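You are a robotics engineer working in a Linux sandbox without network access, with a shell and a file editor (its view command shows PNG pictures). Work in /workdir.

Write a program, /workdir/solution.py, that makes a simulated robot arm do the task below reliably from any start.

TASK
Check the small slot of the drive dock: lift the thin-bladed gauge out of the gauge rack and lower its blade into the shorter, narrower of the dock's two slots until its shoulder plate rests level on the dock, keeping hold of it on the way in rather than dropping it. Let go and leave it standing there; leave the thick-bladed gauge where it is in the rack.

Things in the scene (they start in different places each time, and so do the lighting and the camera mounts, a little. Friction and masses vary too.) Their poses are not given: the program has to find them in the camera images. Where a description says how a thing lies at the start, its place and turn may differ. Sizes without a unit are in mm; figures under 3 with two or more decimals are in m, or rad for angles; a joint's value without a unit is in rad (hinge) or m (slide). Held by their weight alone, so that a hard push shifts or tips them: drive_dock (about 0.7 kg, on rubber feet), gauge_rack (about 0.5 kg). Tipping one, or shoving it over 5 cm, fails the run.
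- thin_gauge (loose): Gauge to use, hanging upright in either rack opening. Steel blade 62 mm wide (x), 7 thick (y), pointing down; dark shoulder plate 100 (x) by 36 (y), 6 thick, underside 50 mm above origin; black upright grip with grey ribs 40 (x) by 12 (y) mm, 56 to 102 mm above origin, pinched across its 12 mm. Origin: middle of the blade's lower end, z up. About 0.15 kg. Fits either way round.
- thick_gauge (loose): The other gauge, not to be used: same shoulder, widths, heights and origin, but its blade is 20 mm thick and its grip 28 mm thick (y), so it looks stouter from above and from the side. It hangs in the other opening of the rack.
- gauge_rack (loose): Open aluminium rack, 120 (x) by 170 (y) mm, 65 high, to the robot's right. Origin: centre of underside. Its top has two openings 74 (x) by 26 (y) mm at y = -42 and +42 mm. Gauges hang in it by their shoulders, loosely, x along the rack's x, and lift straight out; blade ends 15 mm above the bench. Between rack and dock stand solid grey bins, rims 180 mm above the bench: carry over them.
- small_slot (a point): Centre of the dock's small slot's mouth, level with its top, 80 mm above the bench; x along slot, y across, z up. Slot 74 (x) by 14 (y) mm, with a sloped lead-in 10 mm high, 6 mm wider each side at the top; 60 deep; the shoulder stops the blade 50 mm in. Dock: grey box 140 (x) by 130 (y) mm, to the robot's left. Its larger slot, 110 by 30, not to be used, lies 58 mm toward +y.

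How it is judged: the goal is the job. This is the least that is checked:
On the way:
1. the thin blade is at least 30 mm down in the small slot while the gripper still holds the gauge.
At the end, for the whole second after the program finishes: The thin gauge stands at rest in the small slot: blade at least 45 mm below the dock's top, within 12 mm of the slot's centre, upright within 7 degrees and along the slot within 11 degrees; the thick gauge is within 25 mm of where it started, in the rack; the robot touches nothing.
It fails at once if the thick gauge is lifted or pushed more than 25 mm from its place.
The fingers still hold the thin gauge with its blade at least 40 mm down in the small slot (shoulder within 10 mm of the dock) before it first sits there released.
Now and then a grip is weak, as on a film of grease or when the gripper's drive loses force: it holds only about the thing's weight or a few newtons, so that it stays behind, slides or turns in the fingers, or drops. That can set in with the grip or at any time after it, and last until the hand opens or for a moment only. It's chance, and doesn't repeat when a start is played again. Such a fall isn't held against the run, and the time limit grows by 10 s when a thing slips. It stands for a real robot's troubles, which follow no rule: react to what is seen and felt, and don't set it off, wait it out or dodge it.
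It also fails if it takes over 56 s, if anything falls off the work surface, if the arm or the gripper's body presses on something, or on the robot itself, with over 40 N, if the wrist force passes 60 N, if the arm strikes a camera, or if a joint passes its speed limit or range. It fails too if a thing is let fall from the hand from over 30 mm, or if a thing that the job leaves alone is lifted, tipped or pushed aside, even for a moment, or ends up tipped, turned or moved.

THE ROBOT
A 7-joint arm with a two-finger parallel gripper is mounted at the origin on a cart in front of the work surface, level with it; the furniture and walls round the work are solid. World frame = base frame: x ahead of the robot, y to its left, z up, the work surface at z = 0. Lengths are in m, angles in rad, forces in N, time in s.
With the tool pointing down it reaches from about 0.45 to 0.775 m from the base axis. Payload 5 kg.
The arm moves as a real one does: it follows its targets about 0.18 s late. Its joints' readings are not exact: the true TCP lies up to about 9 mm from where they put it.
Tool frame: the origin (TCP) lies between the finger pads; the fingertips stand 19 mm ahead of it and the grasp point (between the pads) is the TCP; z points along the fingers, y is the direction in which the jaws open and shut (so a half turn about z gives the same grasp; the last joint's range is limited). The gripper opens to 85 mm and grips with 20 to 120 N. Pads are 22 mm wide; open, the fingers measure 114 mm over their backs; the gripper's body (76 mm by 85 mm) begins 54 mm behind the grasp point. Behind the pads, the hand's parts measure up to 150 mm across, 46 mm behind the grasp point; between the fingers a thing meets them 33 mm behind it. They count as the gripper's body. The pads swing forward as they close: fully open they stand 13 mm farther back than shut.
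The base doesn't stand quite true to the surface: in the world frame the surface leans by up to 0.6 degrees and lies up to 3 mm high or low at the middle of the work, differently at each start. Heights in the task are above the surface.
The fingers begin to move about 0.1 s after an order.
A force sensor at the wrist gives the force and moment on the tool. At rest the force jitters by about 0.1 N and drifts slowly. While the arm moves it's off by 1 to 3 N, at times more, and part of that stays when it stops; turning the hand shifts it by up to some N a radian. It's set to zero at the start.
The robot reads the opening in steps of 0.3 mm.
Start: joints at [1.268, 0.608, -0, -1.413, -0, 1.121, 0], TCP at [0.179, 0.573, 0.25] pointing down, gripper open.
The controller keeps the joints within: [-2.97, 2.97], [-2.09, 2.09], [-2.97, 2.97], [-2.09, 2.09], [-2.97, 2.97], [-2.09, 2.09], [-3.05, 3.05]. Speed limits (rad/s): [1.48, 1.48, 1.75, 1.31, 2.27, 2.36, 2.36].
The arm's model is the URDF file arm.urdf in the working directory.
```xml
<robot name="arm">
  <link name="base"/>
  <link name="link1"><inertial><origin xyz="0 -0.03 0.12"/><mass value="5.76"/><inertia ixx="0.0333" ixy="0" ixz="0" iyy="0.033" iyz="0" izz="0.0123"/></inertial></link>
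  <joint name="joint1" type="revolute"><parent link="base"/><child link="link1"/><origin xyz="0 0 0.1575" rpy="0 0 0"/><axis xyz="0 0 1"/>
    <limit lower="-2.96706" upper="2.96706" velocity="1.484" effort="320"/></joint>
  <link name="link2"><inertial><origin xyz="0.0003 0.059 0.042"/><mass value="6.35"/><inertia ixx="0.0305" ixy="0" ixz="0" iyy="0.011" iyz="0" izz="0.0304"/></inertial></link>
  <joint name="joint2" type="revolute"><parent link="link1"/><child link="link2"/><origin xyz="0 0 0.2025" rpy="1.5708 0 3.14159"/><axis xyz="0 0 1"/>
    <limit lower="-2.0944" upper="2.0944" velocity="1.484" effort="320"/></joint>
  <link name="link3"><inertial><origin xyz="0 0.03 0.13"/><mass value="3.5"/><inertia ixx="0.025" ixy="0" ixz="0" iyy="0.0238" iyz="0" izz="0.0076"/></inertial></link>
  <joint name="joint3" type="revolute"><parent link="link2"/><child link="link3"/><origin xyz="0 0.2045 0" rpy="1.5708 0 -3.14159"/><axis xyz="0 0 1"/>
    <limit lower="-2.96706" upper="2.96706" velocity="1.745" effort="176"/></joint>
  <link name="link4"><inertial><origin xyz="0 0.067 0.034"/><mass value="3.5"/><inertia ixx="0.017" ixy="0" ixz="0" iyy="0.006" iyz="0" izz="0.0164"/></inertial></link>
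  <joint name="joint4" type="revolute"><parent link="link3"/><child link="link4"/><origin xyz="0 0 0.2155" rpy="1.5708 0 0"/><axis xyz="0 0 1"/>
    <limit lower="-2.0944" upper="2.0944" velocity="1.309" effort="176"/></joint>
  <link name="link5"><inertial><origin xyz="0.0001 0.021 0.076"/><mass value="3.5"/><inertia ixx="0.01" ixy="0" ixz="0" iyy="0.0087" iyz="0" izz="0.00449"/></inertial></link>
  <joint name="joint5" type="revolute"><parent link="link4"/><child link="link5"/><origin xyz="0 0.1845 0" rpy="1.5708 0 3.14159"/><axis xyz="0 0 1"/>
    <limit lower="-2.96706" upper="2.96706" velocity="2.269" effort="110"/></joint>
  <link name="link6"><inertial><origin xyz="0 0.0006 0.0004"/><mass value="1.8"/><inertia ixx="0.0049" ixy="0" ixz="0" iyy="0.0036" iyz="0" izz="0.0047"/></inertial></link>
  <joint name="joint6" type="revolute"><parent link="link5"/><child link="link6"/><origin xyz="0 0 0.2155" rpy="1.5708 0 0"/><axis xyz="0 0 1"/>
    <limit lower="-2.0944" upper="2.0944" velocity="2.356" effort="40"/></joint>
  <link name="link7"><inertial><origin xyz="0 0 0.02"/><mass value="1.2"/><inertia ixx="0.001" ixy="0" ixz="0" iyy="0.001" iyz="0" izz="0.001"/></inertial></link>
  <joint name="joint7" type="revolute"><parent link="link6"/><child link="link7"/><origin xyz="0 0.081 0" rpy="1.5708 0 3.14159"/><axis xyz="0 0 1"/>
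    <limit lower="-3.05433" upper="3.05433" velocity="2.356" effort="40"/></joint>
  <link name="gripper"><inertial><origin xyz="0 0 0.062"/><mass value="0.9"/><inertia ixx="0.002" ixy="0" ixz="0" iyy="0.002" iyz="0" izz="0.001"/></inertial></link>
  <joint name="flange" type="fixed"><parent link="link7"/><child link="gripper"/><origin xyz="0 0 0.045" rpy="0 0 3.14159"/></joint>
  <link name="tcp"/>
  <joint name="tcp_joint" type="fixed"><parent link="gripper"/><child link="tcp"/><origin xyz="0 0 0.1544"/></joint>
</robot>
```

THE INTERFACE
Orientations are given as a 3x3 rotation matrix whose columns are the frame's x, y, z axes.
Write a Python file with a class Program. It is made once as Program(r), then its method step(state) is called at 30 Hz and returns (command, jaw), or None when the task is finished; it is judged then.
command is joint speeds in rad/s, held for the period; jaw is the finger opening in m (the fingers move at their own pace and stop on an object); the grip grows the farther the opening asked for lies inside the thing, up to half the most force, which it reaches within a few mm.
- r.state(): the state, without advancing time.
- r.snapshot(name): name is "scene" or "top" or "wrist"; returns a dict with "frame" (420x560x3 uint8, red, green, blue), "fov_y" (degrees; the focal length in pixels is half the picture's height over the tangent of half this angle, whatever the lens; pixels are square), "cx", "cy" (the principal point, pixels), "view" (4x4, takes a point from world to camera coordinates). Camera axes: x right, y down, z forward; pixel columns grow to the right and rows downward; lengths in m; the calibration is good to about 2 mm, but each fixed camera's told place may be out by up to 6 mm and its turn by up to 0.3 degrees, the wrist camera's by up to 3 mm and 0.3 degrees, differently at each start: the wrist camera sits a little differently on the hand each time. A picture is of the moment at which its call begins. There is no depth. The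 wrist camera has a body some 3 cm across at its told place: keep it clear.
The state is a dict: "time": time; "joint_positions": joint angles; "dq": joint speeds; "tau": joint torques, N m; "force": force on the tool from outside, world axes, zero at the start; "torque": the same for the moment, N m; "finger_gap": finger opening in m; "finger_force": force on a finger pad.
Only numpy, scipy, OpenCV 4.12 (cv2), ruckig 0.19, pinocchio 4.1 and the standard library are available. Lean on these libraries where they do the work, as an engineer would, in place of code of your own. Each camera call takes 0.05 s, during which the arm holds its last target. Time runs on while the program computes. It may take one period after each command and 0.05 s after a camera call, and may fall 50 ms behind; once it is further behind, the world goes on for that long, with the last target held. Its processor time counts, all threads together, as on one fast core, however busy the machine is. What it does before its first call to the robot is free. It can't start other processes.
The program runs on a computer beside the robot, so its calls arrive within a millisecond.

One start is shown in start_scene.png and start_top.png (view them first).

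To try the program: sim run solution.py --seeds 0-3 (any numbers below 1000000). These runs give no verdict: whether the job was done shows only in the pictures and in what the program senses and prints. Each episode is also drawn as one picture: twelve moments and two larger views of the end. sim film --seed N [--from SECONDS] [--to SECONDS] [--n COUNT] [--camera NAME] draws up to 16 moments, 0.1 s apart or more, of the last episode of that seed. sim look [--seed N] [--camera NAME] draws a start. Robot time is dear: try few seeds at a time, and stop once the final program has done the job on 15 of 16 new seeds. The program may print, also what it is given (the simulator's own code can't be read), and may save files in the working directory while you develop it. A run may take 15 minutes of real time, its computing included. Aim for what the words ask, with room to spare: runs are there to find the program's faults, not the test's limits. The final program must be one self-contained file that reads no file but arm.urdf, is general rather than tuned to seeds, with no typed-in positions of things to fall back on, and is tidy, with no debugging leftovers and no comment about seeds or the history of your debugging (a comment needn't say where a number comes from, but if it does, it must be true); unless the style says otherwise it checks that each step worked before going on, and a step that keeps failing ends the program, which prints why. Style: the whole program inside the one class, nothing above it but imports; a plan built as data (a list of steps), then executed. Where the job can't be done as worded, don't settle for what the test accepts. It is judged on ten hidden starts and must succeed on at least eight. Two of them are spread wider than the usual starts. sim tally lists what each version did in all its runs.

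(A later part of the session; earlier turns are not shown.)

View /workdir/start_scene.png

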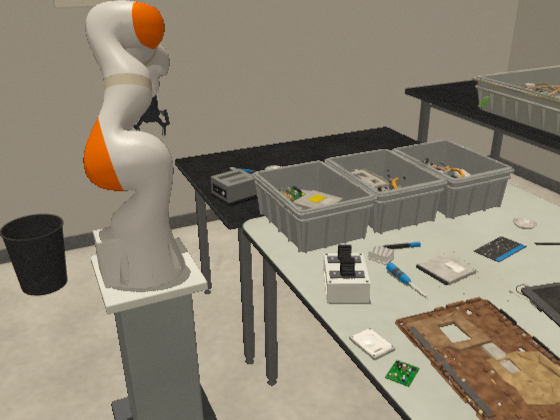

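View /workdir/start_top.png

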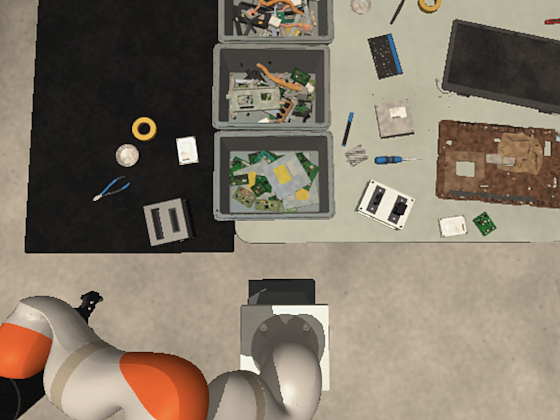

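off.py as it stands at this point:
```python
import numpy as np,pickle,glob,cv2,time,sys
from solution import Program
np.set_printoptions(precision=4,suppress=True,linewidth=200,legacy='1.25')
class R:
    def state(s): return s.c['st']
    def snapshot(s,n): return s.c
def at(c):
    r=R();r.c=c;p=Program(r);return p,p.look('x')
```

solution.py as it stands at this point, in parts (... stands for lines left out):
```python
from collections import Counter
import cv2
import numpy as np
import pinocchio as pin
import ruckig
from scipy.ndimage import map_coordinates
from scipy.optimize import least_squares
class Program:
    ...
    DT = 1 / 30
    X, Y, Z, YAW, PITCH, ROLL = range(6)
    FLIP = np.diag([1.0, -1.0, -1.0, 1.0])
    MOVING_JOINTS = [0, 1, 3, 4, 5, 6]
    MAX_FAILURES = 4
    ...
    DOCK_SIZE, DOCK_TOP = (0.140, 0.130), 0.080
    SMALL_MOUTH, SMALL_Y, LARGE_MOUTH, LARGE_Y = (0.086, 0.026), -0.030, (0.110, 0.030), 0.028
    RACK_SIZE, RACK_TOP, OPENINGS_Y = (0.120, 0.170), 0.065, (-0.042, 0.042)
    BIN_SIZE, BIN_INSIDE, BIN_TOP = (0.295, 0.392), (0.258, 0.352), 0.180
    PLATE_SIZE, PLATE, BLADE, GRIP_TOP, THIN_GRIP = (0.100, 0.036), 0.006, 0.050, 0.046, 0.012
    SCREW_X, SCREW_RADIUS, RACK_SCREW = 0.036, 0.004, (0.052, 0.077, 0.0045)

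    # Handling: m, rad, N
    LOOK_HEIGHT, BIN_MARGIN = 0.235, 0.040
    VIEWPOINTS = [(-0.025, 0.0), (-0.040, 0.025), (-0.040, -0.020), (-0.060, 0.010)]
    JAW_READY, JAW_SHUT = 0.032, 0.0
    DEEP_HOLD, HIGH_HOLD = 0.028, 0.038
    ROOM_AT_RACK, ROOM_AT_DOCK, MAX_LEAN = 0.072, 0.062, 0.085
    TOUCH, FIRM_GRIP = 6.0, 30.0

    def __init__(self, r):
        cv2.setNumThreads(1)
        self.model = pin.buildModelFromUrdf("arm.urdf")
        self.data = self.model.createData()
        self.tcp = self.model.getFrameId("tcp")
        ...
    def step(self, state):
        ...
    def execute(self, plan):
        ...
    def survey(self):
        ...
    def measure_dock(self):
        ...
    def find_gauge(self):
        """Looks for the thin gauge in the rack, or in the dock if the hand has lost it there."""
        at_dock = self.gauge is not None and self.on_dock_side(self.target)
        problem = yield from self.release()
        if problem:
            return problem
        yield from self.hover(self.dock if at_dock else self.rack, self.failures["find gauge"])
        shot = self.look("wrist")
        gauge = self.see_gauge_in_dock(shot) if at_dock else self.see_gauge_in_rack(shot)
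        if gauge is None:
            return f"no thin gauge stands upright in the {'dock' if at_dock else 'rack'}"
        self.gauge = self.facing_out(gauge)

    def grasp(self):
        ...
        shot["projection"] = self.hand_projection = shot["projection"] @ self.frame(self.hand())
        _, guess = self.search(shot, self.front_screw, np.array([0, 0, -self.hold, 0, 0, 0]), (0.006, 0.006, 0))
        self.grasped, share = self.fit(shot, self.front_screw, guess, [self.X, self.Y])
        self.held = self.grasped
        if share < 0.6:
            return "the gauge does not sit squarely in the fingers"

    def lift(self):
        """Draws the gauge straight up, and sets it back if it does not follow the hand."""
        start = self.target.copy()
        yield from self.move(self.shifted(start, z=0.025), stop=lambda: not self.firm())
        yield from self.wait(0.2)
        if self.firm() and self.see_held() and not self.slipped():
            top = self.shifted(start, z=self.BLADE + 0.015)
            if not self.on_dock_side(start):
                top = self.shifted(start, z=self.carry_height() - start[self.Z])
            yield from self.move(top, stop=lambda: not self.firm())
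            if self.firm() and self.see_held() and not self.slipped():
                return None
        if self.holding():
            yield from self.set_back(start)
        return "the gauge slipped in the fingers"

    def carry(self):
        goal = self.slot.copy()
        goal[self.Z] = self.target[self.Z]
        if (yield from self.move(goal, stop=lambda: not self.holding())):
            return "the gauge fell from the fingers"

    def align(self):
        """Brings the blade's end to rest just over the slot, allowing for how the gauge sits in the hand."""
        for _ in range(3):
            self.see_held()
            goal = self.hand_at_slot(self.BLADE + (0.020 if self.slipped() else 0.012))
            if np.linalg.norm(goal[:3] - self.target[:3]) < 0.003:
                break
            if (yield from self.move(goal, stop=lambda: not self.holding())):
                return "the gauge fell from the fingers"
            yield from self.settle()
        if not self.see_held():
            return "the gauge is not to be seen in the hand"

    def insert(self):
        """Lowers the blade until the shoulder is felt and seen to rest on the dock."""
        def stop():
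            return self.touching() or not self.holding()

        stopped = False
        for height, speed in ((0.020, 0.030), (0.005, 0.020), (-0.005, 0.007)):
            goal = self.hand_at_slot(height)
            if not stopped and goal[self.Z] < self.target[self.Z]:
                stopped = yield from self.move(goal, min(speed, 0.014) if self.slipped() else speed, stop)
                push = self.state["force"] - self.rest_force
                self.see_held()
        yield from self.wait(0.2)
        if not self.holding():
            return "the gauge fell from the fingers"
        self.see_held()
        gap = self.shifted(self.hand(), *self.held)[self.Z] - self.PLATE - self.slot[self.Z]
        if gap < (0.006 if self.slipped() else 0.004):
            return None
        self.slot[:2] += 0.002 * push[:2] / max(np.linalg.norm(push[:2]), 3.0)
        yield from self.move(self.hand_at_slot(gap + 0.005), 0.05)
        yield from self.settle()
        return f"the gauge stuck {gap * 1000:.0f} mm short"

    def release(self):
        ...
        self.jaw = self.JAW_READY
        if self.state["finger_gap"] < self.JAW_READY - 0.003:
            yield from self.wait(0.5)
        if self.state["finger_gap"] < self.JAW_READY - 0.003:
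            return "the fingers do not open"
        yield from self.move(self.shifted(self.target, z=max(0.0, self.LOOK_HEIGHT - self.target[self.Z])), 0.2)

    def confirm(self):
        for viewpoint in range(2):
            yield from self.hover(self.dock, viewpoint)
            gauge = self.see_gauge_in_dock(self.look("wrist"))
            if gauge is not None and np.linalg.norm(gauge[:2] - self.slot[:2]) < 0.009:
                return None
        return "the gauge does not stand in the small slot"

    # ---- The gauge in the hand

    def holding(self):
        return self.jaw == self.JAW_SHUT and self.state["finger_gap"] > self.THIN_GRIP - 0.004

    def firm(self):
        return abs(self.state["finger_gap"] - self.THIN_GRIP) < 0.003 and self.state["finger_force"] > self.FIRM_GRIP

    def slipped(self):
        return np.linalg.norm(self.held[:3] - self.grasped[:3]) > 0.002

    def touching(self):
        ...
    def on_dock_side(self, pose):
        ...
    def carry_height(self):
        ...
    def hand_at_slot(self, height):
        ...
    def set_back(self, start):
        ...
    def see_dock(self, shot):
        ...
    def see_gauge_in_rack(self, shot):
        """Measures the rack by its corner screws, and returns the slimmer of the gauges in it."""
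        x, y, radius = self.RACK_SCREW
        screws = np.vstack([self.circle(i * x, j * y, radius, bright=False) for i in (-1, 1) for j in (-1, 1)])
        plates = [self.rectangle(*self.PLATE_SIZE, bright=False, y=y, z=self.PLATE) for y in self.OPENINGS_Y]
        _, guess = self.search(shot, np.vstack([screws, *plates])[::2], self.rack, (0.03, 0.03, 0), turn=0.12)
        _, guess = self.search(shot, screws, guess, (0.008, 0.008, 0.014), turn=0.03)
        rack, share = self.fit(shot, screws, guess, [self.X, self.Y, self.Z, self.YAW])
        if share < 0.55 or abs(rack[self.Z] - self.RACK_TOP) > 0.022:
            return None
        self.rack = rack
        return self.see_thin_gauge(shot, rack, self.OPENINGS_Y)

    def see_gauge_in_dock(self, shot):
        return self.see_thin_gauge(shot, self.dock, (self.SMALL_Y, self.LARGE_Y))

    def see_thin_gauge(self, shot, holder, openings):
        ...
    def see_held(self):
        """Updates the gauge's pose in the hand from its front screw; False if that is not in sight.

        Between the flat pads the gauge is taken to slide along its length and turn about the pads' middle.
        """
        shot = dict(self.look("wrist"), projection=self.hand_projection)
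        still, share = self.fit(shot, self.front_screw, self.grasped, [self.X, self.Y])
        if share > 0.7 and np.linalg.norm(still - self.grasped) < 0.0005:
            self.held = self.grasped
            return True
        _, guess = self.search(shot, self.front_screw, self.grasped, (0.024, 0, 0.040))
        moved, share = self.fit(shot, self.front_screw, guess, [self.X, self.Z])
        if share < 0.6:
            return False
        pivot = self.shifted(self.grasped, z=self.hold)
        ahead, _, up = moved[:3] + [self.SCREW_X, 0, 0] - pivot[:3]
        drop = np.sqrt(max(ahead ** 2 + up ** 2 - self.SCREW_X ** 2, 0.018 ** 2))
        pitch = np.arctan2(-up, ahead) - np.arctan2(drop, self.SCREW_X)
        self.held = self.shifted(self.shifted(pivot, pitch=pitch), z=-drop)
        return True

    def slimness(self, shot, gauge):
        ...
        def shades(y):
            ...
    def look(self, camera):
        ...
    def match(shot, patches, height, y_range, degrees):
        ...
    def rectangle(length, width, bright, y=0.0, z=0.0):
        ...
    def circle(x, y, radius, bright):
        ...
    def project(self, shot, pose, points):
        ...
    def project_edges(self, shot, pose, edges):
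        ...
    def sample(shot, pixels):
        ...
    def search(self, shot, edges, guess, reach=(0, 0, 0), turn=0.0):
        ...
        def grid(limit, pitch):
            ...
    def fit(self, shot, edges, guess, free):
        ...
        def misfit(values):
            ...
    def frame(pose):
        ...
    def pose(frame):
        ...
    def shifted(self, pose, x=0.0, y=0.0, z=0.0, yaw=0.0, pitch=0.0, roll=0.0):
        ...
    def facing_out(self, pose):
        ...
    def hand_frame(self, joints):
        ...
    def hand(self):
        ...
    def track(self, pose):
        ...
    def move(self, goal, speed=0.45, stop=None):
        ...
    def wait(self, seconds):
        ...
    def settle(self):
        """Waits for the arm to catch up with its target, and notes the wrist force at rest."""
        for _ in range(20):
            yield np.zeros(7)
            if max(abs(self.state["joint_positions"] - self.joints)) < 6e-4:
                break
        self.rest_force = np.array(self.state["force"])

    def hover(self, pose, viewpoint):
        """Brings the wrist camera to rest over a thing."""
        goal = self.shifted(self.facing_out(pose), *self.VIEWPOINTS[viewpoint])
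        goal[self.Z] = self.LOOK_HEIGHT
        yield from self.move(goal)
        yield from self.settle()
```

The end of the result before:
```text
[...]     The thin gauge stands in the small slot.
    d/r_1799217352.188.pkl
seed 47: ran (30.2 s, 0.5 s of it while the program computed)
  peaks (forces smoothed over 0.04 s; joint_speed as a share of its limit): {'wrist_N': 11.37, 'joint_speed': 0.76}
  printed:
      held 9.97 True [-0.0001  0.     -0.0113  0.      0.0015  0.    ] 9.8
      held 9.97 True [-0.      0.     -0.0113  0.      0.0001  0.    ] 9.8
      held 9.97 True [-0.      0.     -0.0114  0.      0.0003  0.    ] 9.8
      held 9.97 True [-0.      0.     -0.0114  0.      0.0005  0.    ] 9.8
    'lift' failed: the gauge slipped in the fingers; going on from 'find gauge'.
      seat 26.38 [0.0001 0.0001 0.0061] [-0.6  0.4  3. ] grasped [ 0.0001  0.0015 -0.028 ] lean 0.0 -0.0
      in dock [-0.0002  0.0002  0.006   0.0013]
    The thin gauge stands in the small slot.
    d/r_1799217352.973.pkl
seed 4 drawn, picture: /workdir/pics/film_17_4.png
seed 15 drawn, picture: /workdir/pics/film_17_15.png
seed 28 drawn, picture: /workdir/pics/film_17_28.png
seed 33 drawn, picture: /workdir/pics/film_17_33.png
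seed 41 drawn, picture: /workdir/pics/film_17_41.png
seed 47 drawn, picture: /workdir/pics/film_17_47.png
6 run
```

```bash
cd /workdir; cat > tr.py <<'E'
from off import *
o=pickle.load(open(sys.argv[1],'rb'));a,b,k=map(float,sys.argv[2:5])
for st,t,h,j in o['log'][::int(k)]:
    if a<st['time']<b: print(round(st['time'],2),t[2].round(4),h[:3],st['force'].round(1),round(st['finger_gap'],4),round(st['finger_force'],1),j)
E
python3 tr.py d/r_1799217333.325.pkl 8.5 19.3 5; echo; python3 tr.py d/r_1799217352.973.pkl 8.8 11 1; echo;  python3 tr.py d/r_1799217303.465.pkl 14 20 5
```

```text
8.57 0.1002 [ 0.4821 -0.3361  0.1028] [-0.2 -0.  -0.3] 0.032 0.0 0.032
8.74 0.1002 [ 0.4821 -0.3361  0.1007] [-0.1 -0.2  0.4] 0.032 0.0 0.032
8.91 0.1002 [ 0.4821 -0.3361  0.1003] [-0.3 -0.1  0.4] 0.032 0.0 0.0
9.07 0.1002 [ 0.4822 -0.3361  0.1003] [ 1.5 -1.   2. ] 0.0113 58.4 0.0
9.29 0.1005 [ 0.4822 -0.3362  0.1004] [-0.1 -0.3  4.3] 0.0113 59.0 0.0
9.46 0.1106 [ 0.482  -0.336   0.1009] [-0.4 -0.  -1.9] 0.0113 58.5 0.0
9.62 0.1239 [ 0.482  -0.336   0.1088] [-1.1 -0.1 -1.8] 0.0113 58.5 0.0
9.79 0.1252 [ 0.4822 -0.3361  0.1203] [ 0.3 -0.7 -0.2] 0.0113 58.5 0.0
9.96 0.1252 [ 0.4821 -0.3361  0.1243] [ 0.   0.1 -0.8] 0.0113 58.5 0.0
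10.18 0.1298 [ 0.482  -0.336   0.1251] [-0.1  0.  -1.3] 0.0113 58.5 0.0
10.34 0.1576 [ 0.4819 -0.336   0.1299] [-0.6  0.  -3.2] 0.0113 58.5 0.0
10.51 0.2101 [ 0.482  -0.336   0.1534] [-0.1 -0.5 -1. ] 0.0113 58.5 0.0
10.68 0.266 [ 0.4826 -0.3364  0.1996] [ 0.  -0.3 -2.5] 0.0116 41.7 0.0
10.84 0.3007 [ 0.4829 -0.3366  0.2527] [ 0.9 -0.1  1.8] 0.0116 35.3 0.0
11.01 0.3096 [ 0.4826 -0.3365  0.2908] [0.2 1.2 0.1] 0.0116 35.3 0.0
11.22 0.3097 [ 0.4822 -0.3362  0.3075] [ 0.   0.  -0.3] 0.0116 35.3 0.0
11.39 0.3097 [ 0.4821 -0.3346  0.3092] [ 0.3 -1.7 -1.2] 0.0116 35.3 0.0
11.56 0.3097 [ 0.4821 -0.3201  0.3095] [ 0.5 -1.4  0. ] 0.0116 35.3 0.0
11.72 0.3097 [ 0.4827 -0.2811  0.3097] [-0.7 -4.  -0.6] 0.0116 35.3 0.0
11.89 0.3097 [ 0.4836 -0.2184  0.3098] [-0.2 -2.1 -0.6] 0.0116 35.3 0.0
12.06 0.3097 [ 0.484  -0.1456  0.3099] [-0.3  0.1 -0.3] 0.0116 35.3 0.0
12.22 0.3097 [ 0.484  -0.0711  0.3097] [-0.2 -2.1 -0.2] 0.0116 35.3 0.0
12.39 0.3097 [0.484  0.0036 0.3097] [ 0.5 -0.7  1.1] 0.0116 35.3 0.0
12.56 0.3097 [0.4839 0.0782 0.3096] [ 0.9 -0.7  0.4] 0.0116 35.3 0.0
12.72 0.3097 [0.4839 0.153  0.3098] [ 1.7  0.9 -0.1] 0.0116 35.3 0.0
12.89 0.3097 [0.4839 0.2278 0.3099] [ 0.6 -0.9 -3.1] 0.0116 35.3 0.0
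13.06 0.3097 [0.4835 0.2978 0.3099] [ 0.5  1.1 -0.1] 0.0116 35.3 0.0
13.22 0.3097 [0.4824 0.3488 0.3098] [0.4 2.5 0.8] 0.0116 35.3 0.0
13.39 0.3096 [0.4816 0.374  0.3096] [-0.7  1.6 -2. ] 0.0116 35.3 0.0
13.61 0.3017 [0.4814 0.3811 0.3093] [-0.2 -0.2 -0.9] 0.0116 35.3 0.0
13.78 0.2689 [0.4815 0.3816 0.302 ] [-0.  -0.3  0.6] 0.0116 35.3 0.0
13.94 0.2228 [0.4815 0.3811 0.2743] [0.  1.4 0.2] 0.0116 35.3 0.0
14.11 0.1898 [0.4812 0.38   0.2327] [-0.2  0.1 -2.1] 0.0116 35.3 0.0
14.28 0.1817 [0.4806 0.3788 0.1987] [-0.1  0.1 -2. ] 0.0116 35.3 0.0
14.44 0.1817 [0.4803 0.3782 0.1848] [ 0.1  0.5 -1.4] 0.0116 35.3 0.0
14.61 0.1817 [0.4803 0.3782 0.1821] [-0.1 -0.1 -1. ] 0.0116 35.3 0.0
14.88 0.1798 [0.4803 0.3782 0.1816] [-0.1 -0.1 -0.7] 0.0116 35.3 0.0
15.04 0.1748 [0.4803 0.3782 0.18  ] [ 0.2 -0.3 -0.6] 0.0116 35.3 0.0
15.21 0.1698 [0.4803 0.3781 0.1757] [ 0.3 -0.4 -1.2] 0.0116 35.3 0.0
15.38 0.1648 [0.4803 0.3782 0.1708] [-0.2 -0.1 -0.6] 0.0116 35.3 0.0
15.54 0.1598 [0.4803 0.3782 0.1659] [-0.1 -0.2 -0.4] 0.0116 35.3 0.0
15.71 0.1548 [0.4803 0.3782 0.1608] [ 0.6 -0.2 -1.3] 0.0116 35.3 0.0
15.88 0.1498 [0.4803 0.3782 0.1559] [-0.   0.5 -0.9] 0.0116 35.3 0.0
16.04 0.1448 [0.4803 0.3781 0.1508] [-0.3 -0.5 -0.8] 0.0116 35.3 0.0
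16.21 0.1401 [0.4803 0.3782 0.1459] [ 0.2  0.2 -1.1] 0.0116 35.3 0.0
16.43 0.1394 [0.4803 0.3781 0.1407] [-0.2 -0.  -1.3] 0.0116 35.3 0.0
16.59 0.1362 [0.4803 0.3781 0.1393] [-0.2 -0.4 -0.9] 0.0116 35.3 0.0
16.76 0.1328 [0.4803 0.3782 0.1367] [-0.4 -0.4 -0.8] 0.0116 35.3 0.0
16.93 0.1295 [0.4803 0.3782 0.1335] [-0.2 -0.5 -1.2] 0.0116 35.3 0.0
17.09 0.1262 [0.4803 0.3782 0.1302] [-0.   0.  -0.9] 0.0116 35.3 0.0
17.26 0.1246 [0.4803 0.3782 0.1269] [-0.5 -0.1 -1.1] 0.0116 35.3 0.0
17.48 0.1235 [0.4803 0.3781 0.1247] [-0.  -0.8 -1.1] 0.0116 35.3 0.0
17.64 0.1223 [0.4803 0.3782 0.1237] [-0.3 -0.1 -0.9] 0.0116 35.3 0.0
17.81 0.1212 [0.4803 0.3782 0.1225] [ 0.2 -0.1 -1. ] 0.0116 35.3 0.0
17.98 0.12 [0.4803 0.3781 0.1214] [-0.3 -0.1 -0.6] 0.0116 35.3 0.0
18.14 0.1188 [0.4803 0.3781 0.1202] [ 0.1 -0.7  0.2] 0.0116 35.4 0.0
18.31 0.1177 [0.4804 0.3782 0.1192] [-0.3 -1.4  4.1] 0.0116 35.3 0.0
18.48 0.1165 [0.4804 0.3782 0.1181] [-0.4 -1.1  4.1] 0.0116 35.3 0.0
18.64 0.1153 [0.4804 0.3782 0.1169] [-0.4 -1.2  3.7] 0.0116 35.3 0.0
18.81 0.1147 [0.4804 0.3781 0.1157] [-0.5 -1.2  3.9] 0.0116 35.3 0.0
19.02 0.1147 [0.4804 0.3781 0.1149] [-0.6 -1.4  3.6] 0.0116 35.3 0.0
19.24 0.1147 [0.4804 0.3781 0.1147] [-0.1 -0.2  0.4] 0.0152 0.0 0.032

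8.82 0.1003 [ 0.5638 -0.3151  0.1008] [ 0.4  0.1 -0.2] 0.032 0.0 0.032
8.86 0.1003 [ 0.5638 -0.3151  0.1007] [ 0.2  0.1 -0.3] 0.032 0.0 0.0
8.89 0.1003 [ 0.5638 -0.3151  0.1005] [ 0.2  0.1 -0.3] 0.032 0.0 0.0
8.93 0.1003 [ 0.5638 -0.3151  0.1005] [ 0.2  0.2 -0.5] 0.032 0.0 0.0
8.96 0.1003 [ 0.5639 -0.3151  0.1004] [ 0.2  0.1 -0.3] 0.032 0.0 0.0
8.99 0.1003 [ 0.5639 -0.3151  0.1005] [-0.1  0.2 -0.4] 0.0284 0.0 0.0
9.03 0.1003 [ 0.5639 -0.3151  0.1004] [ 0.2  0.  -0.5] 0.0238 0.0 0.0
9.06 0.1003 [ 0.5638 -0.3151  0.1004] [ 0.3  0.2 -0.3] 0.0186 0.0 0.0
9.09 0.1003 [ 0.5639 -0.3151  0.1004] [0.4 0.  0. ] 0.0137 0.6 0.0
9.12 0.1003 [ 0.5639 -0.3152  0.1005] [ 1.3 -0.7  1.9] 0.0113 58.3 0.0
9.16 0.1003 [ 0.5639 -0.3151  0.1005] [-0.1  0.3  2.8] 0.0113 58.7 0.0
9.19 0.1003 [ 0.5639 -0.3151  0.1005] [-0.3  0.3  3.5] 0.0113 58.8 0.0
9.22 0.1003 [ 0.5639 -0.3151  0.1005] [-0.4  0.3  3.2] 0.0113 58.8 0.0
9.26 0.1004 [ 0.564  -0.3151  0.1005] [-0.3  0.5  3. ] 0.0113 58.8 0.0
9.34 0.1006 [ 0.5639 -0.3151  0.1005] [0.  0.3 2.9] 0.0113 58.8 0.0
9.38 0.1013 [ 0.5639 -0.3152  0.1005] [ 0.9 -0.5  0.1] 0.0116 42.8 0.0
9.41 0.1026 [ 0.5639 -0.3151  0.1005] [ 0.5  0.1 -0.1] 0.0119 16.5 0.0
9.44 0.1044 [ 0.5639 -0.3151  0.1004] [ 0.7 -0.  -1.3] 0.0119 11.5 0.0
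9.47 0.1063 [ 0.5639 -0.3151  0.1006] [ 0.5  0.1 -1.6] 0.0119 10.4 0.0
9.51 0.1083 [ 0.5638 -0.3151  0.101 ] [ 0.4  0.  -1.8] 0.0119 10.2 0.0
9.54 0.11 [ 0.5638 -0.315   0.1016] [ 0.3  0.2 -2.1] 0.0119 10.1 0.0
9.57 0.1113 [ 0.5638 -0.315   0.1026] [ 0.3  0.1 -2.1] 0.0119 10.0 0.0
9.61 0.112 [ 0.5638 -0.3151  0.1038] [-0.   0.2 -1.9] 0.0119 9.6 0.0
9.64 0.1123 [ 0.5638 -0.3151  0.1053] [-0.6  0.9 -1.2] 0.0119 9.1 0.0
9.68 0.1123 [ 0.5638 -0.3151  0.1067] [-0.5  1.2 -1.4] 0.0119 8.7 0.0
9.71 0.1123 [ 0.5639 -0.3151  0.108 ] [-0.2  0.6 -0.6] 0.0119 8.2 0.0
9.74 0.1123 [ 0.5639 -0.3151  0.1092] [-0.2 -0.  -0.2] 0.0119 7.9 0.0
9.78 0.1123 [ 0.5639 -0.3151  0.1101] [-0.3  0.4 -0.4] 0.0119 7.6 0.0
9.81 0.1123 [ 0.5639 -0.3151  0.1107] [ 0.   0.7 -0.9] 0.0119 7.5 0.0
9.84 0.1123 [ 0.5639 -0.3151  0.1112] [ 0.3  0.5 -1.1] 0.0119 7.3 0.0
9.88 0.1123 [ 0.5639 -0.3151  0.1116] [ 0.3  0.2 -1.4] 0.0119 9.2 0.0
9.91 0.1123 [ 0.5639 -0.3151  0.1118] [ 0.1  0.  -1.5] 0.0119 9.8 0.0
9.94 0.1123 [ 0.5639 -0.3151  0.112 ] [ 0.2 -0.2 -1.5] 0.0119 9.8 0.0
9.97 0.1123 [ 0.5639 -0.3151  0.1121] [ 0.  -0.2 -1.5] 0.0119 9.8 0.0
10.21 0.1121 [ 0.5639 -0.3151  0.1123] [-0.   0.  -1.5] 0.0119 9.8 0.0
10.24 0.1118 [ 0.5638 -0.3151  0.1123] [ 0.2 -0.1 -1.4] 0.0119 9.8 0.0
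10.28 0.1116 [ 0.5638 -0.3151  0.1123] [ 0.   0.2 -1.1] 0.0119 9.8 0.0
10.31 0.1113 [ 0.5639 -0.3151  0.1122] [-0.2  0.3  0.5] 0.0119 10.1 0.0
10.34 0.111 [ 0.5639 -0.3152  0.1122] [-0.1  0.2  0.6] 0.0119 10.1 0.0
10.38 0.1108 [ 0.5639 -0.3151  0.1121] [-0.3  0.4  0.8] 0.0119 10.1 0.0
10.41 0.1105 [ 0.5639 -0.3151  0.1119] [-0.3  0.4  0.9] 0.0119 10.2 0.0
10.44 0.1102 [ 0.5639 -0.3152  0.1118] [-0.   0.4  1. ] 0.0119 10.3 0.0
10.47 0.11 [ 0.5639 -0.3151  0.1116] [0.1 0.4 0.5] 0.0119 10.4 0.0
10.51 0.1098 [ 0.5639 -0.3151  0.1113] [0.2 0.1 0.8] 0.0119 10.4 0.0
10.54 0.1097 [ 0.5639 -0.3152  0.1111] [0.2 0.3 1. ] 0.0119 10.5 0.0
10.57 0.1097 [ 0.5639 -0.3151  0.1108] [0.1 0.2 1.1] 0.0119 10.6 0.0
10.61 0.1097 [ 0.5639 -0.3151  0.1106] [-0.   0.1  1.2] 0.0119 10.7 0.0
10.64 0.1097 [ 0.5639 -0.3152  0.1104] [0.1 0.2 1.1] 0.0119 10.8 0.0
10.68 0.1097 [ 0.5639 -0.3151  0.1102] [-0.   0.3  1. ] 0.0119 10.9 0.0
10.71 0.1097 [ 0.5639 -0.3151  0.1101] [0.2 0.1 0.9] 0.0119 10.9 0.032
10.74 0.1097 [ 0.5639 -0.3151  0.11  ] [0.  0.1 1.1] 0.0119 10.9 0.032
10.78 0.1097 [ 0.5639 -0.3151  0.11  ] [0.2 0.2 0.9] 0.0119 11.0 0.032
10.81 0.1097 [ 0.5639 -0.3151  0.1099] [0.2 0.3 1. ] 0.0119 11.0 0.032
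10.84 0.1097 [ 0.5639 -0.3151  0.1098] [ 0.2  0.2 -0. ] 0.0152 0.0 0.032
10.88 0.1097 [ 0.5638 -0.3151  0.1098] [ 0.1  0.2 -0. ] 0.0201 0.0 0.032
10.91 0.1097 [ 0.5639 -0.3151  0.1098] [0.1 0.4 0.1] 0.025 0.0 0.032
10.94 0.1097 [ 0.5639 -0.3151  0.1098] [ 0.2  0.5 -0.1] 0.0302 0.0 0.032
10.97 0.1097 [ 0.5639 -0.3151  0.1098] [ 0.2  0.3 -0. ] 0.0317 0.0 0.032

14.12 0.1914 [0.5617 0.2925 0.1916] [ 0.1  0.3 -1.3] 0.011 58.4 0.0
14.38 0.1875 [0.5617 0.2925 0.1912] [ 0.2  0.2 -1. ] 0.011 58.4 0.0
14.55 0.1825 [0.5618 0.2922 0.1882] [ 0.1  0.2 -1.6] 0.011 58.4 0.0
14.72 0.1775 [0.5617 0.292  0.1835] [-0.1  0.5 -1.3] 0.011 58.4 0.0
14.88 0.1725 [0.5617 0.2917 0.1786] [ 0.2  0.2 -1.1] 0.011 58.4 0.0
15.05 0.1675 [0.5617 0.2914 0.1736] [-0.1  0.5 -1.5] 0.011 58.4 0.0
15.22 0.1625 [0.5617 0.2911 0.1686] [ 0.1 -0.2 -1.1] 0.011 58.4 0.0
15.38 0.1575 [0.5618 0.2907 0.1636] [ 0.2 -0.3 -1.4] 0.011 58.4 0.0
15.55 0.1525 [0.5617 0.2904 0.1586] [-0.1  0.3 -0.9] 0.011 58.4 0.0
15.72 0.1495 [0.5617 0.2902 0.1536] [ 0.1  0.1 -1.7] 0.011 58.4 0.0
15.93 0.148 [0.5617 0.2899 0.1499] [-0.   0.1 -1.4] 0.011 58.4 0.0
16.1 0.1447 [0.5618 0.2898 0.1482] [-0.1 -0.4 -0.9] 0.011 58.4 0.0
16.27 0.1413 [0.5618 0.2896 0.1453] [ 0.   0.2 -1.4] 0.011 58.4 0.0
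16.43 0.138 [0.5618 0.2895 0.142 ] [ 0.2  0.2 -1.7] 0.011 58.4 0.0
16.6 0.1348 [0.5617 0.2892 0.1386] [ 0.  -0.3 -1.2] 0.011 58.4 0.0
16.82 0.1341 [0.5617 0.289  0.1352] [-0.   0.4 -1.4] 0.011 58.4 0.0
16.98 0.1329 [0.5617 0.2889 0.1342] [-0.2 -0.1 -1.6] 0.011 58.4 0.0
17.15 0.1317 [0.5618 0.2889 0.1331] [ 0.   0.3 -1.3] 0.011 58.4 0.0
17.32 0.1306 [0.5617 0.2888 0.1319] [-0.2  0.3 -1.3] 0.011 58.4 0.0
17.48 0.1294 [0.5617 0.2888 0.1308] [-0.   0.2 -0.7] 0.011 58.4 0.0
17.7 0.1304 [0.5619 0.2888 0.1304] [-2.  -0.8  8.7] 0.011 59.9 0.0
17.92 0.1304 [0.5619 0.2887 0.1306] [-0.5 -0.2  3.7] 0.011 59.2 0.032
18.08 0.1304 [0.5618 0.2887 0.1304] [-0.2  0.3 -0.2] 0.0244 0.0 0.032
18.25 0.1304 [0.5617 0.2887 0.1304] [-0.2  0.3  0. ] 0.032 0.0 0.032
18.42 0.1307 [0.5617 0.2887 0.1304] [-0.   0.4 -0.1] 0.032 0.0 0.032
18.58 0.1428 [0.5616 0.2887 0.131 ] [-0.2  0.5 -0.6] 0.032 0.0 0.032
18.75 0.1738 [0.5616 0.2893 0.1414] [ 0.5  0.6 -1.4] 0.032 0.0 0.032
18.92 0.207 [0.5619 0.2911 0.1677] [ 0.2 -0.1 -1.4] 0.032 0.0 0.032
19.08 0.2311 [0.5621 0.2931 0.1994] [-0.3  0.9 -0.1] 0.032 0.0 0.032
19.25 0.2348 [0.5621 0.2947 0.2243] [ 1.6 -0.   1.3] 0.032 0.0 0.032
19.42 0.2348 [0.5618 0.2952 0.2329] [-0.   0.3  0.1] 0.032 0.0 0.032
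19.58 0.235 [0.5574 0.2989 0.2345] [ 2.1 -0.3 -0.8] 0.032 0.0 0.032
19.75 0.235 [0.5449 0.3097 0.2348] [-0.6  0.   0.6] 0.032 0.0 0.032
19.92 0.235 [0.5372 0.3163 0.235 ] [-0.8  0.3  0.5] 0.032 0.0 0.032
```

```bash
cd /workdir; python3 - <<'E'
import re
t=open('solution.py').read()
def rep(a,b):
    global t
    assert t.count(a)==1,a
    t=t.replace(a,b)
def fn(name,new):
    global t
    m=re.search(r'    def %s\(.*?(?=\n    (def |@|# ----)|\Z)'%name,t,re.S);t=t[:m.start()]+new+t[m.end()+(0 if new else 1):]
rep('TOUCH, FIRM_GRIP = 6.0, 30.0','''TOUCH, FIRM_GRIP, SLIP = 6.0, 48.0, 0.004
    LOWERING = [(0.020, 0.030), (0.006, 0.018), (-0.005, 0.007)]  # (height over the seat, speed in m/s)''')
rep('''        yield from self.hover(self.dock if at_dock else self.rack, self.failures["find gauge"])
''','''        attempt = self.failures["find gauge"] + self.failures["grasp"]
        yield from self.hover(self.dock if at_dock else self.rack, attempt)
''')
rep('def hover(self, pose, viewpoint):','def hover(self, pose, attempt):')
rep('to rest over a thing."""','to rest over a thing, in another place at each attempt."""')
rep('self.VIEWPOINTS[viewpoint]','self.VIEWPOINTS[attempt % len(self.VIEWPOINTS)]')
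fn('lift','''    def lift(self):
        """Draws the gauge straight up, and sets it back if the grip weakens or it does not follow."""
        start, seat = self.target.copy(), self.shifted(self.target, *self.grasped)
        clear = self.BLADE + 0.015
        top = clear if self.on_dock_side(start) else self.carry_height() - start[self.Z]
        for height in (0.035, top):
            yield from self.move(self.shifted(start, z=height), stop=lambda: not self.firm())
            self.see_held()
            if not self.firm() or self.slipped():
                break
        else:
            if self.target[self.Z] > start[self.Z] + top - 0.005:
                return None
        above = self.hand_over(seat, clear)
        if self.holding() and above[self.Z] < self.target[self.Z]:
            yield from self.move(above, stop=lambda: not self.holding())
        yield from self.settle()
        yield from self.lower(seat)
        return "the grip on the gauge gave way"
''')
fn('align','''    def align(self):
        """Brings the blade's end to rest just over the slot, allowing for how the gauge sits in the hand."""
        for _ in range(3):
            if not self.see_held() and not self.firm():
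                return "the gauge is neither seen nor felt to be well in hand"
            goal = self.hand_over(self.seat(), self.BLADE + 0.012)
            if np.linalg.norm(goal[:2] - self.target[:2]) < 0.003 and goal[self.Z] > self.target[self.Z] - 0.002:
                break
            if (yield from self.move(goal, stop=lambda: not self.holding())):
                return "the gauge fell from the fingers"
            yield from self.settle()
''')
fn('insert','''    def insert(self):
        """Lowers the blade until the shoulder rests on the dock; if it sticks, eases off to the free side."""
        push = yield from self.lower(self.seat())
        if not self.holding():
            return "the gauge fell from the fingers"
        self.see_held()
        short = self.shifted(self.hand(), *self.held)[self.Z] - self.seat()[self.Z]
        if short < 0.005:
            return None
        self.slot[:2] += 0.003 * push[:2] / max(np.linalg.norm(push[:2]), 3.0)
        yield from self.move(self.hand_over(self.seat(), short + 0.005), 0.05)
        yield from self.settle()
        return f"the gauge stuck {short * 1000:.0f} mm short"
''')
fn('confirm','''    def confirm(self):
        for attempt in range(2):
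            yield from self.hover(self.dock, attempt)
            gauge = self.see_gauge_in_dock(self.look("wrist"))
            if gauge is None:
                continue
            error = gauge - self.shifted(self.dock, y=self.SMALL_Y)
            if np.linalg.norm(error[:2]) < 0.009 and abs(np.sin(error[self.YAW])) < 0.15:
                return None
        return "the gauge does not stand in the small slot"
''')
rep('self.grasped[:3]) > 0.002','self.grasped[:3]) > self.SLIP')
fn('hand_at_slot','''    def seat(self):
        """The gauge's pose when fully in the slot; any lean is about the slot's throat."""
        return self.shifted(self.shifted(self.slot, z=-0.030, roll=self.dock_lean), z=0.030 + self.PLATE)

    def hand_over(self, seat, height):
        """The hand's pose that holds the gauge this high over a seat."""
        return self.pose(self.frame(self.shifted(seat, z=height)) @ np.linalg.inv(self.frame(self.held)))
''')
fn('set_back','''    def lower(self, seat):
        """Lowers the gauge ever more slowly until it touches; returns the force that it met.

        Whenever the grip changes, the gauge's place in the hand is measured again.
        """
        stages, push = list(self.LOWERING), np.zeros(3)

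        def stop():
            push[:] = self.state["force"] - self.rest_force
            return self.touching() or not self.holding() or self.firm() != firm

        while stages and self.holding() and np.linalg.norm(push) <= self.TOUCH:
            height, speed = stages[0]
            self.see_held()
            goal, firm = self.hand_over(seat, height), self.firm()
            if goal[self.Z] >= self.target[self.Z] or not (yield from self.move(goal, speed, stop)):
                stages.pop(0)
        yield from self.wait(0.2)
        return push
''')
rep('np.linalg.norm(still - self.grasped) < 0.0005','np.all(abs(still - self.grasped)[:2] < (0.0006, 0.001))')
rep('''        return self.see_thin_gauge(shot, rack, self.OPENINGS_Y)
''','''        gauges = [self.see_gauge(shot, rack, y) for y in self.OPENINGS_Y]
        if any(gauge is None for gauge in gauges):
            return None
        slimness = [self.slimness(shot, gauge) for gauge in gauges]
        return gauges[np.argmax(slimness)] if max(slimness) > 1.5 * min(slimness) + 0.05 else None
''')
rep('''        return self.see_thin_gauge(shot, self.dock, (self.SMALL_Y, self.LARGE_Y))
''','''        gauge = self.see_gauge(shot, self.dock, self.SMALL_Y)
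        return self.see_gauge(shot, self.dock, self.LARGE_Y) if gauge is None else gauge
''')
fn('see_thin_gauge','''    def see_gauge(self, shot, holder, y):
        """The pose of the gauge, if any, that hangs in the opening at `y` of rack or dock."""
        guess = self.facing_out(self.shifted(holder, y=y, z=self.PLATE))
        _, guess = self.search(shot, self.gauge_edges, guess, (0.020, 0.012, 0), turn=0.3)
        gauge, share = self.fit(shot, self.gauge_edges, guess, [self.X, self.Y, self.YAW])
        return gauge if share > 0.45 and self.search(shot, self.front_screw, gauge)[0] > 0.5 else None
''')
rep('''        self.gauge = self.facing_out(gauge)''','''        self.gauge = gauge''')
open('solution.py','w').write(t)
E
mk(){ cat solution.py wrap.py - > $1; }
# A: full lean at the rack, and a slot estimate that is 7 mm out
mk fa.py <<'E'
    def survey(s):
        yield from super().survey(); s.rack_lean = s.MAX_LEAN; s.hold = s.HIGH_HOLD
    def measure_dock(s):
        yield from super().measure_dock(); s.slot = s.shifted(s.slot, y=0.007)
E
# B: jaw eased for a moment, high in the first lift and again during the carry
mk fb.py <<'E'
    _n = 0; _done = ()
    _step = step
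    def step(s, st):
        o = s._step(st)
        if o is not None and s.holding():
            k = 'a' if s.target[2] > .2 and s.target[1] < -.2 else 'b' if s.target[1] > 0 else None
            if k and k not in s._done: s._done += (k,); s._n = 2
        if o is not None and s._n: s._n -= 1; return o[0], 0.0125
        return o
E
# C: gauge let slide out with its blade part way into the slot
mk fc.py <<'E'
    _once = True
    def insert(s):
        if s._once:
            s._once = False
            yield from s.move(s.hand_over(s.seat(), 0.02), 0.03)
            yield from s.settle(); s.jaw = 0.02; yield from s.wait(.4)
            yield from s.move(s.shifted(s.target, z=.03)); yield from s.settle(); s.jaw = 0.0; yield from s.wait(.4)
        return (yield from _Base.insert(s))
E
sim run fa.py --seeds 35; sim run fb.py --seeds 2; sim run fc.py --seeds 3
```

```text
seed 35: ran (22.4 s, 0.28 s of it while the program computed)
  peaks (forces smoothed over 0.04 s; joint_speed as a share of its limit): {'wrist_N': 24.3, 'joint_speed': 0.75}
  printed:
      seat 15.45 [-0.0001  0.0002  0.0541] [-0.3 -0.  -1.5] grasped [-0.0007 -0.0006 -0.038 ] lean 0.085 -0.0
    'insert' failed: the gauge stuck 43 mm short; going on from 'insert'.
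      seat 18.73 [ 0.0001 -0.0003  0.0072] [-0.5 -2.4  3.7] grasped [-0.0007 -0.0006 -0.038 ] lean 0.085 -0.0
      in dock [0.0006 0.0004 0.006  0.0009]
    The thin gauge stands in the small slot.
    d/r_1799217441.343.pkl
seed 35 drawn, picture: /workdir/pics/film_18_35.png
1 run
seed 2: ran (35.05 s, 0.45 s of it while the program computed)
  peaks (forces smoothed over 0.04 s; joint_speed as a share of its limit): {'wrist_N': 15.42, 'joint_speed': 0.59}
  printed:
      held 10.75 True [-0.      0.     -0.0228  0.      0.0007  0.    ] 62.7
      held 12.03 True [-0.      0.     -0.0227  0.      0.0001  0.    ] 62.7
      held 13.75 True [-0.      0.     -0.0227  0.      0.0006  0.    ] 62.7
      held 14.7 True [-0.      0.     -0.0228  0.      0.0007  0.    ] 62.7
    'lift' failed: the grip on the gauge gave way; going on from 'find gauge'.
      held 26.13 True [-0.      0.     -0.0211  0.      0.0002  0.    ] 61.6
      held 27.35 True [-0.      0.     -0.021   0.      0.0005  0.    ] 61.6
      held 27.35 True [-0.     0.    -0.021  0.     0.     0.   ] 61.6
      held 29.02 True [-0.0001  0.     -0.0211  0.      0.0011  0.    ] 61.6
      held 29.97 True [-0.      0.     -0.0211  0.      0.0002  0.    ] 61.6
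      held 31.38 True [ 0.0001  0.     -0.0204  0.     -0.0024 -0.    ] 62.3
      seat 31.38 [ 0.0002 -0.      0.0062] [-0.5 -0.7  2.8] grasped [-0.0012  0.0007 -0.028 ] lean 0.0 -0.0
      in dock [ 0.0002  0.0002  0.006  -0.0035]
    The thin gauge stands in the small slot.
    d/r_1799217461.203.pkl
seed 2 drawn, picture: /workdir/pics/film_19_2.png
1 run
seed 3: ran (33.61 s, 0.26 s of it while the program computed)
  peaks (forces smoothed over 0.04 s; joint_speed as a share of its limit): {'wrist_N': 10.94, 'joint_speed': 0.6}
  printed:
    'insert' failed: the gauge fell from the fingers; going on from 'find gauge'.
      in dock [ 0.0003  0.0011  0.006  -0.0047]
      in dock [0.0001 0.0009 0.006  0.0015]
    The thin gauge stands in the small slot.
    d/r_1799217490.831.pkl
seed 3 drawn, picture: /workdir/pics/film_20_3.png
1 run
```

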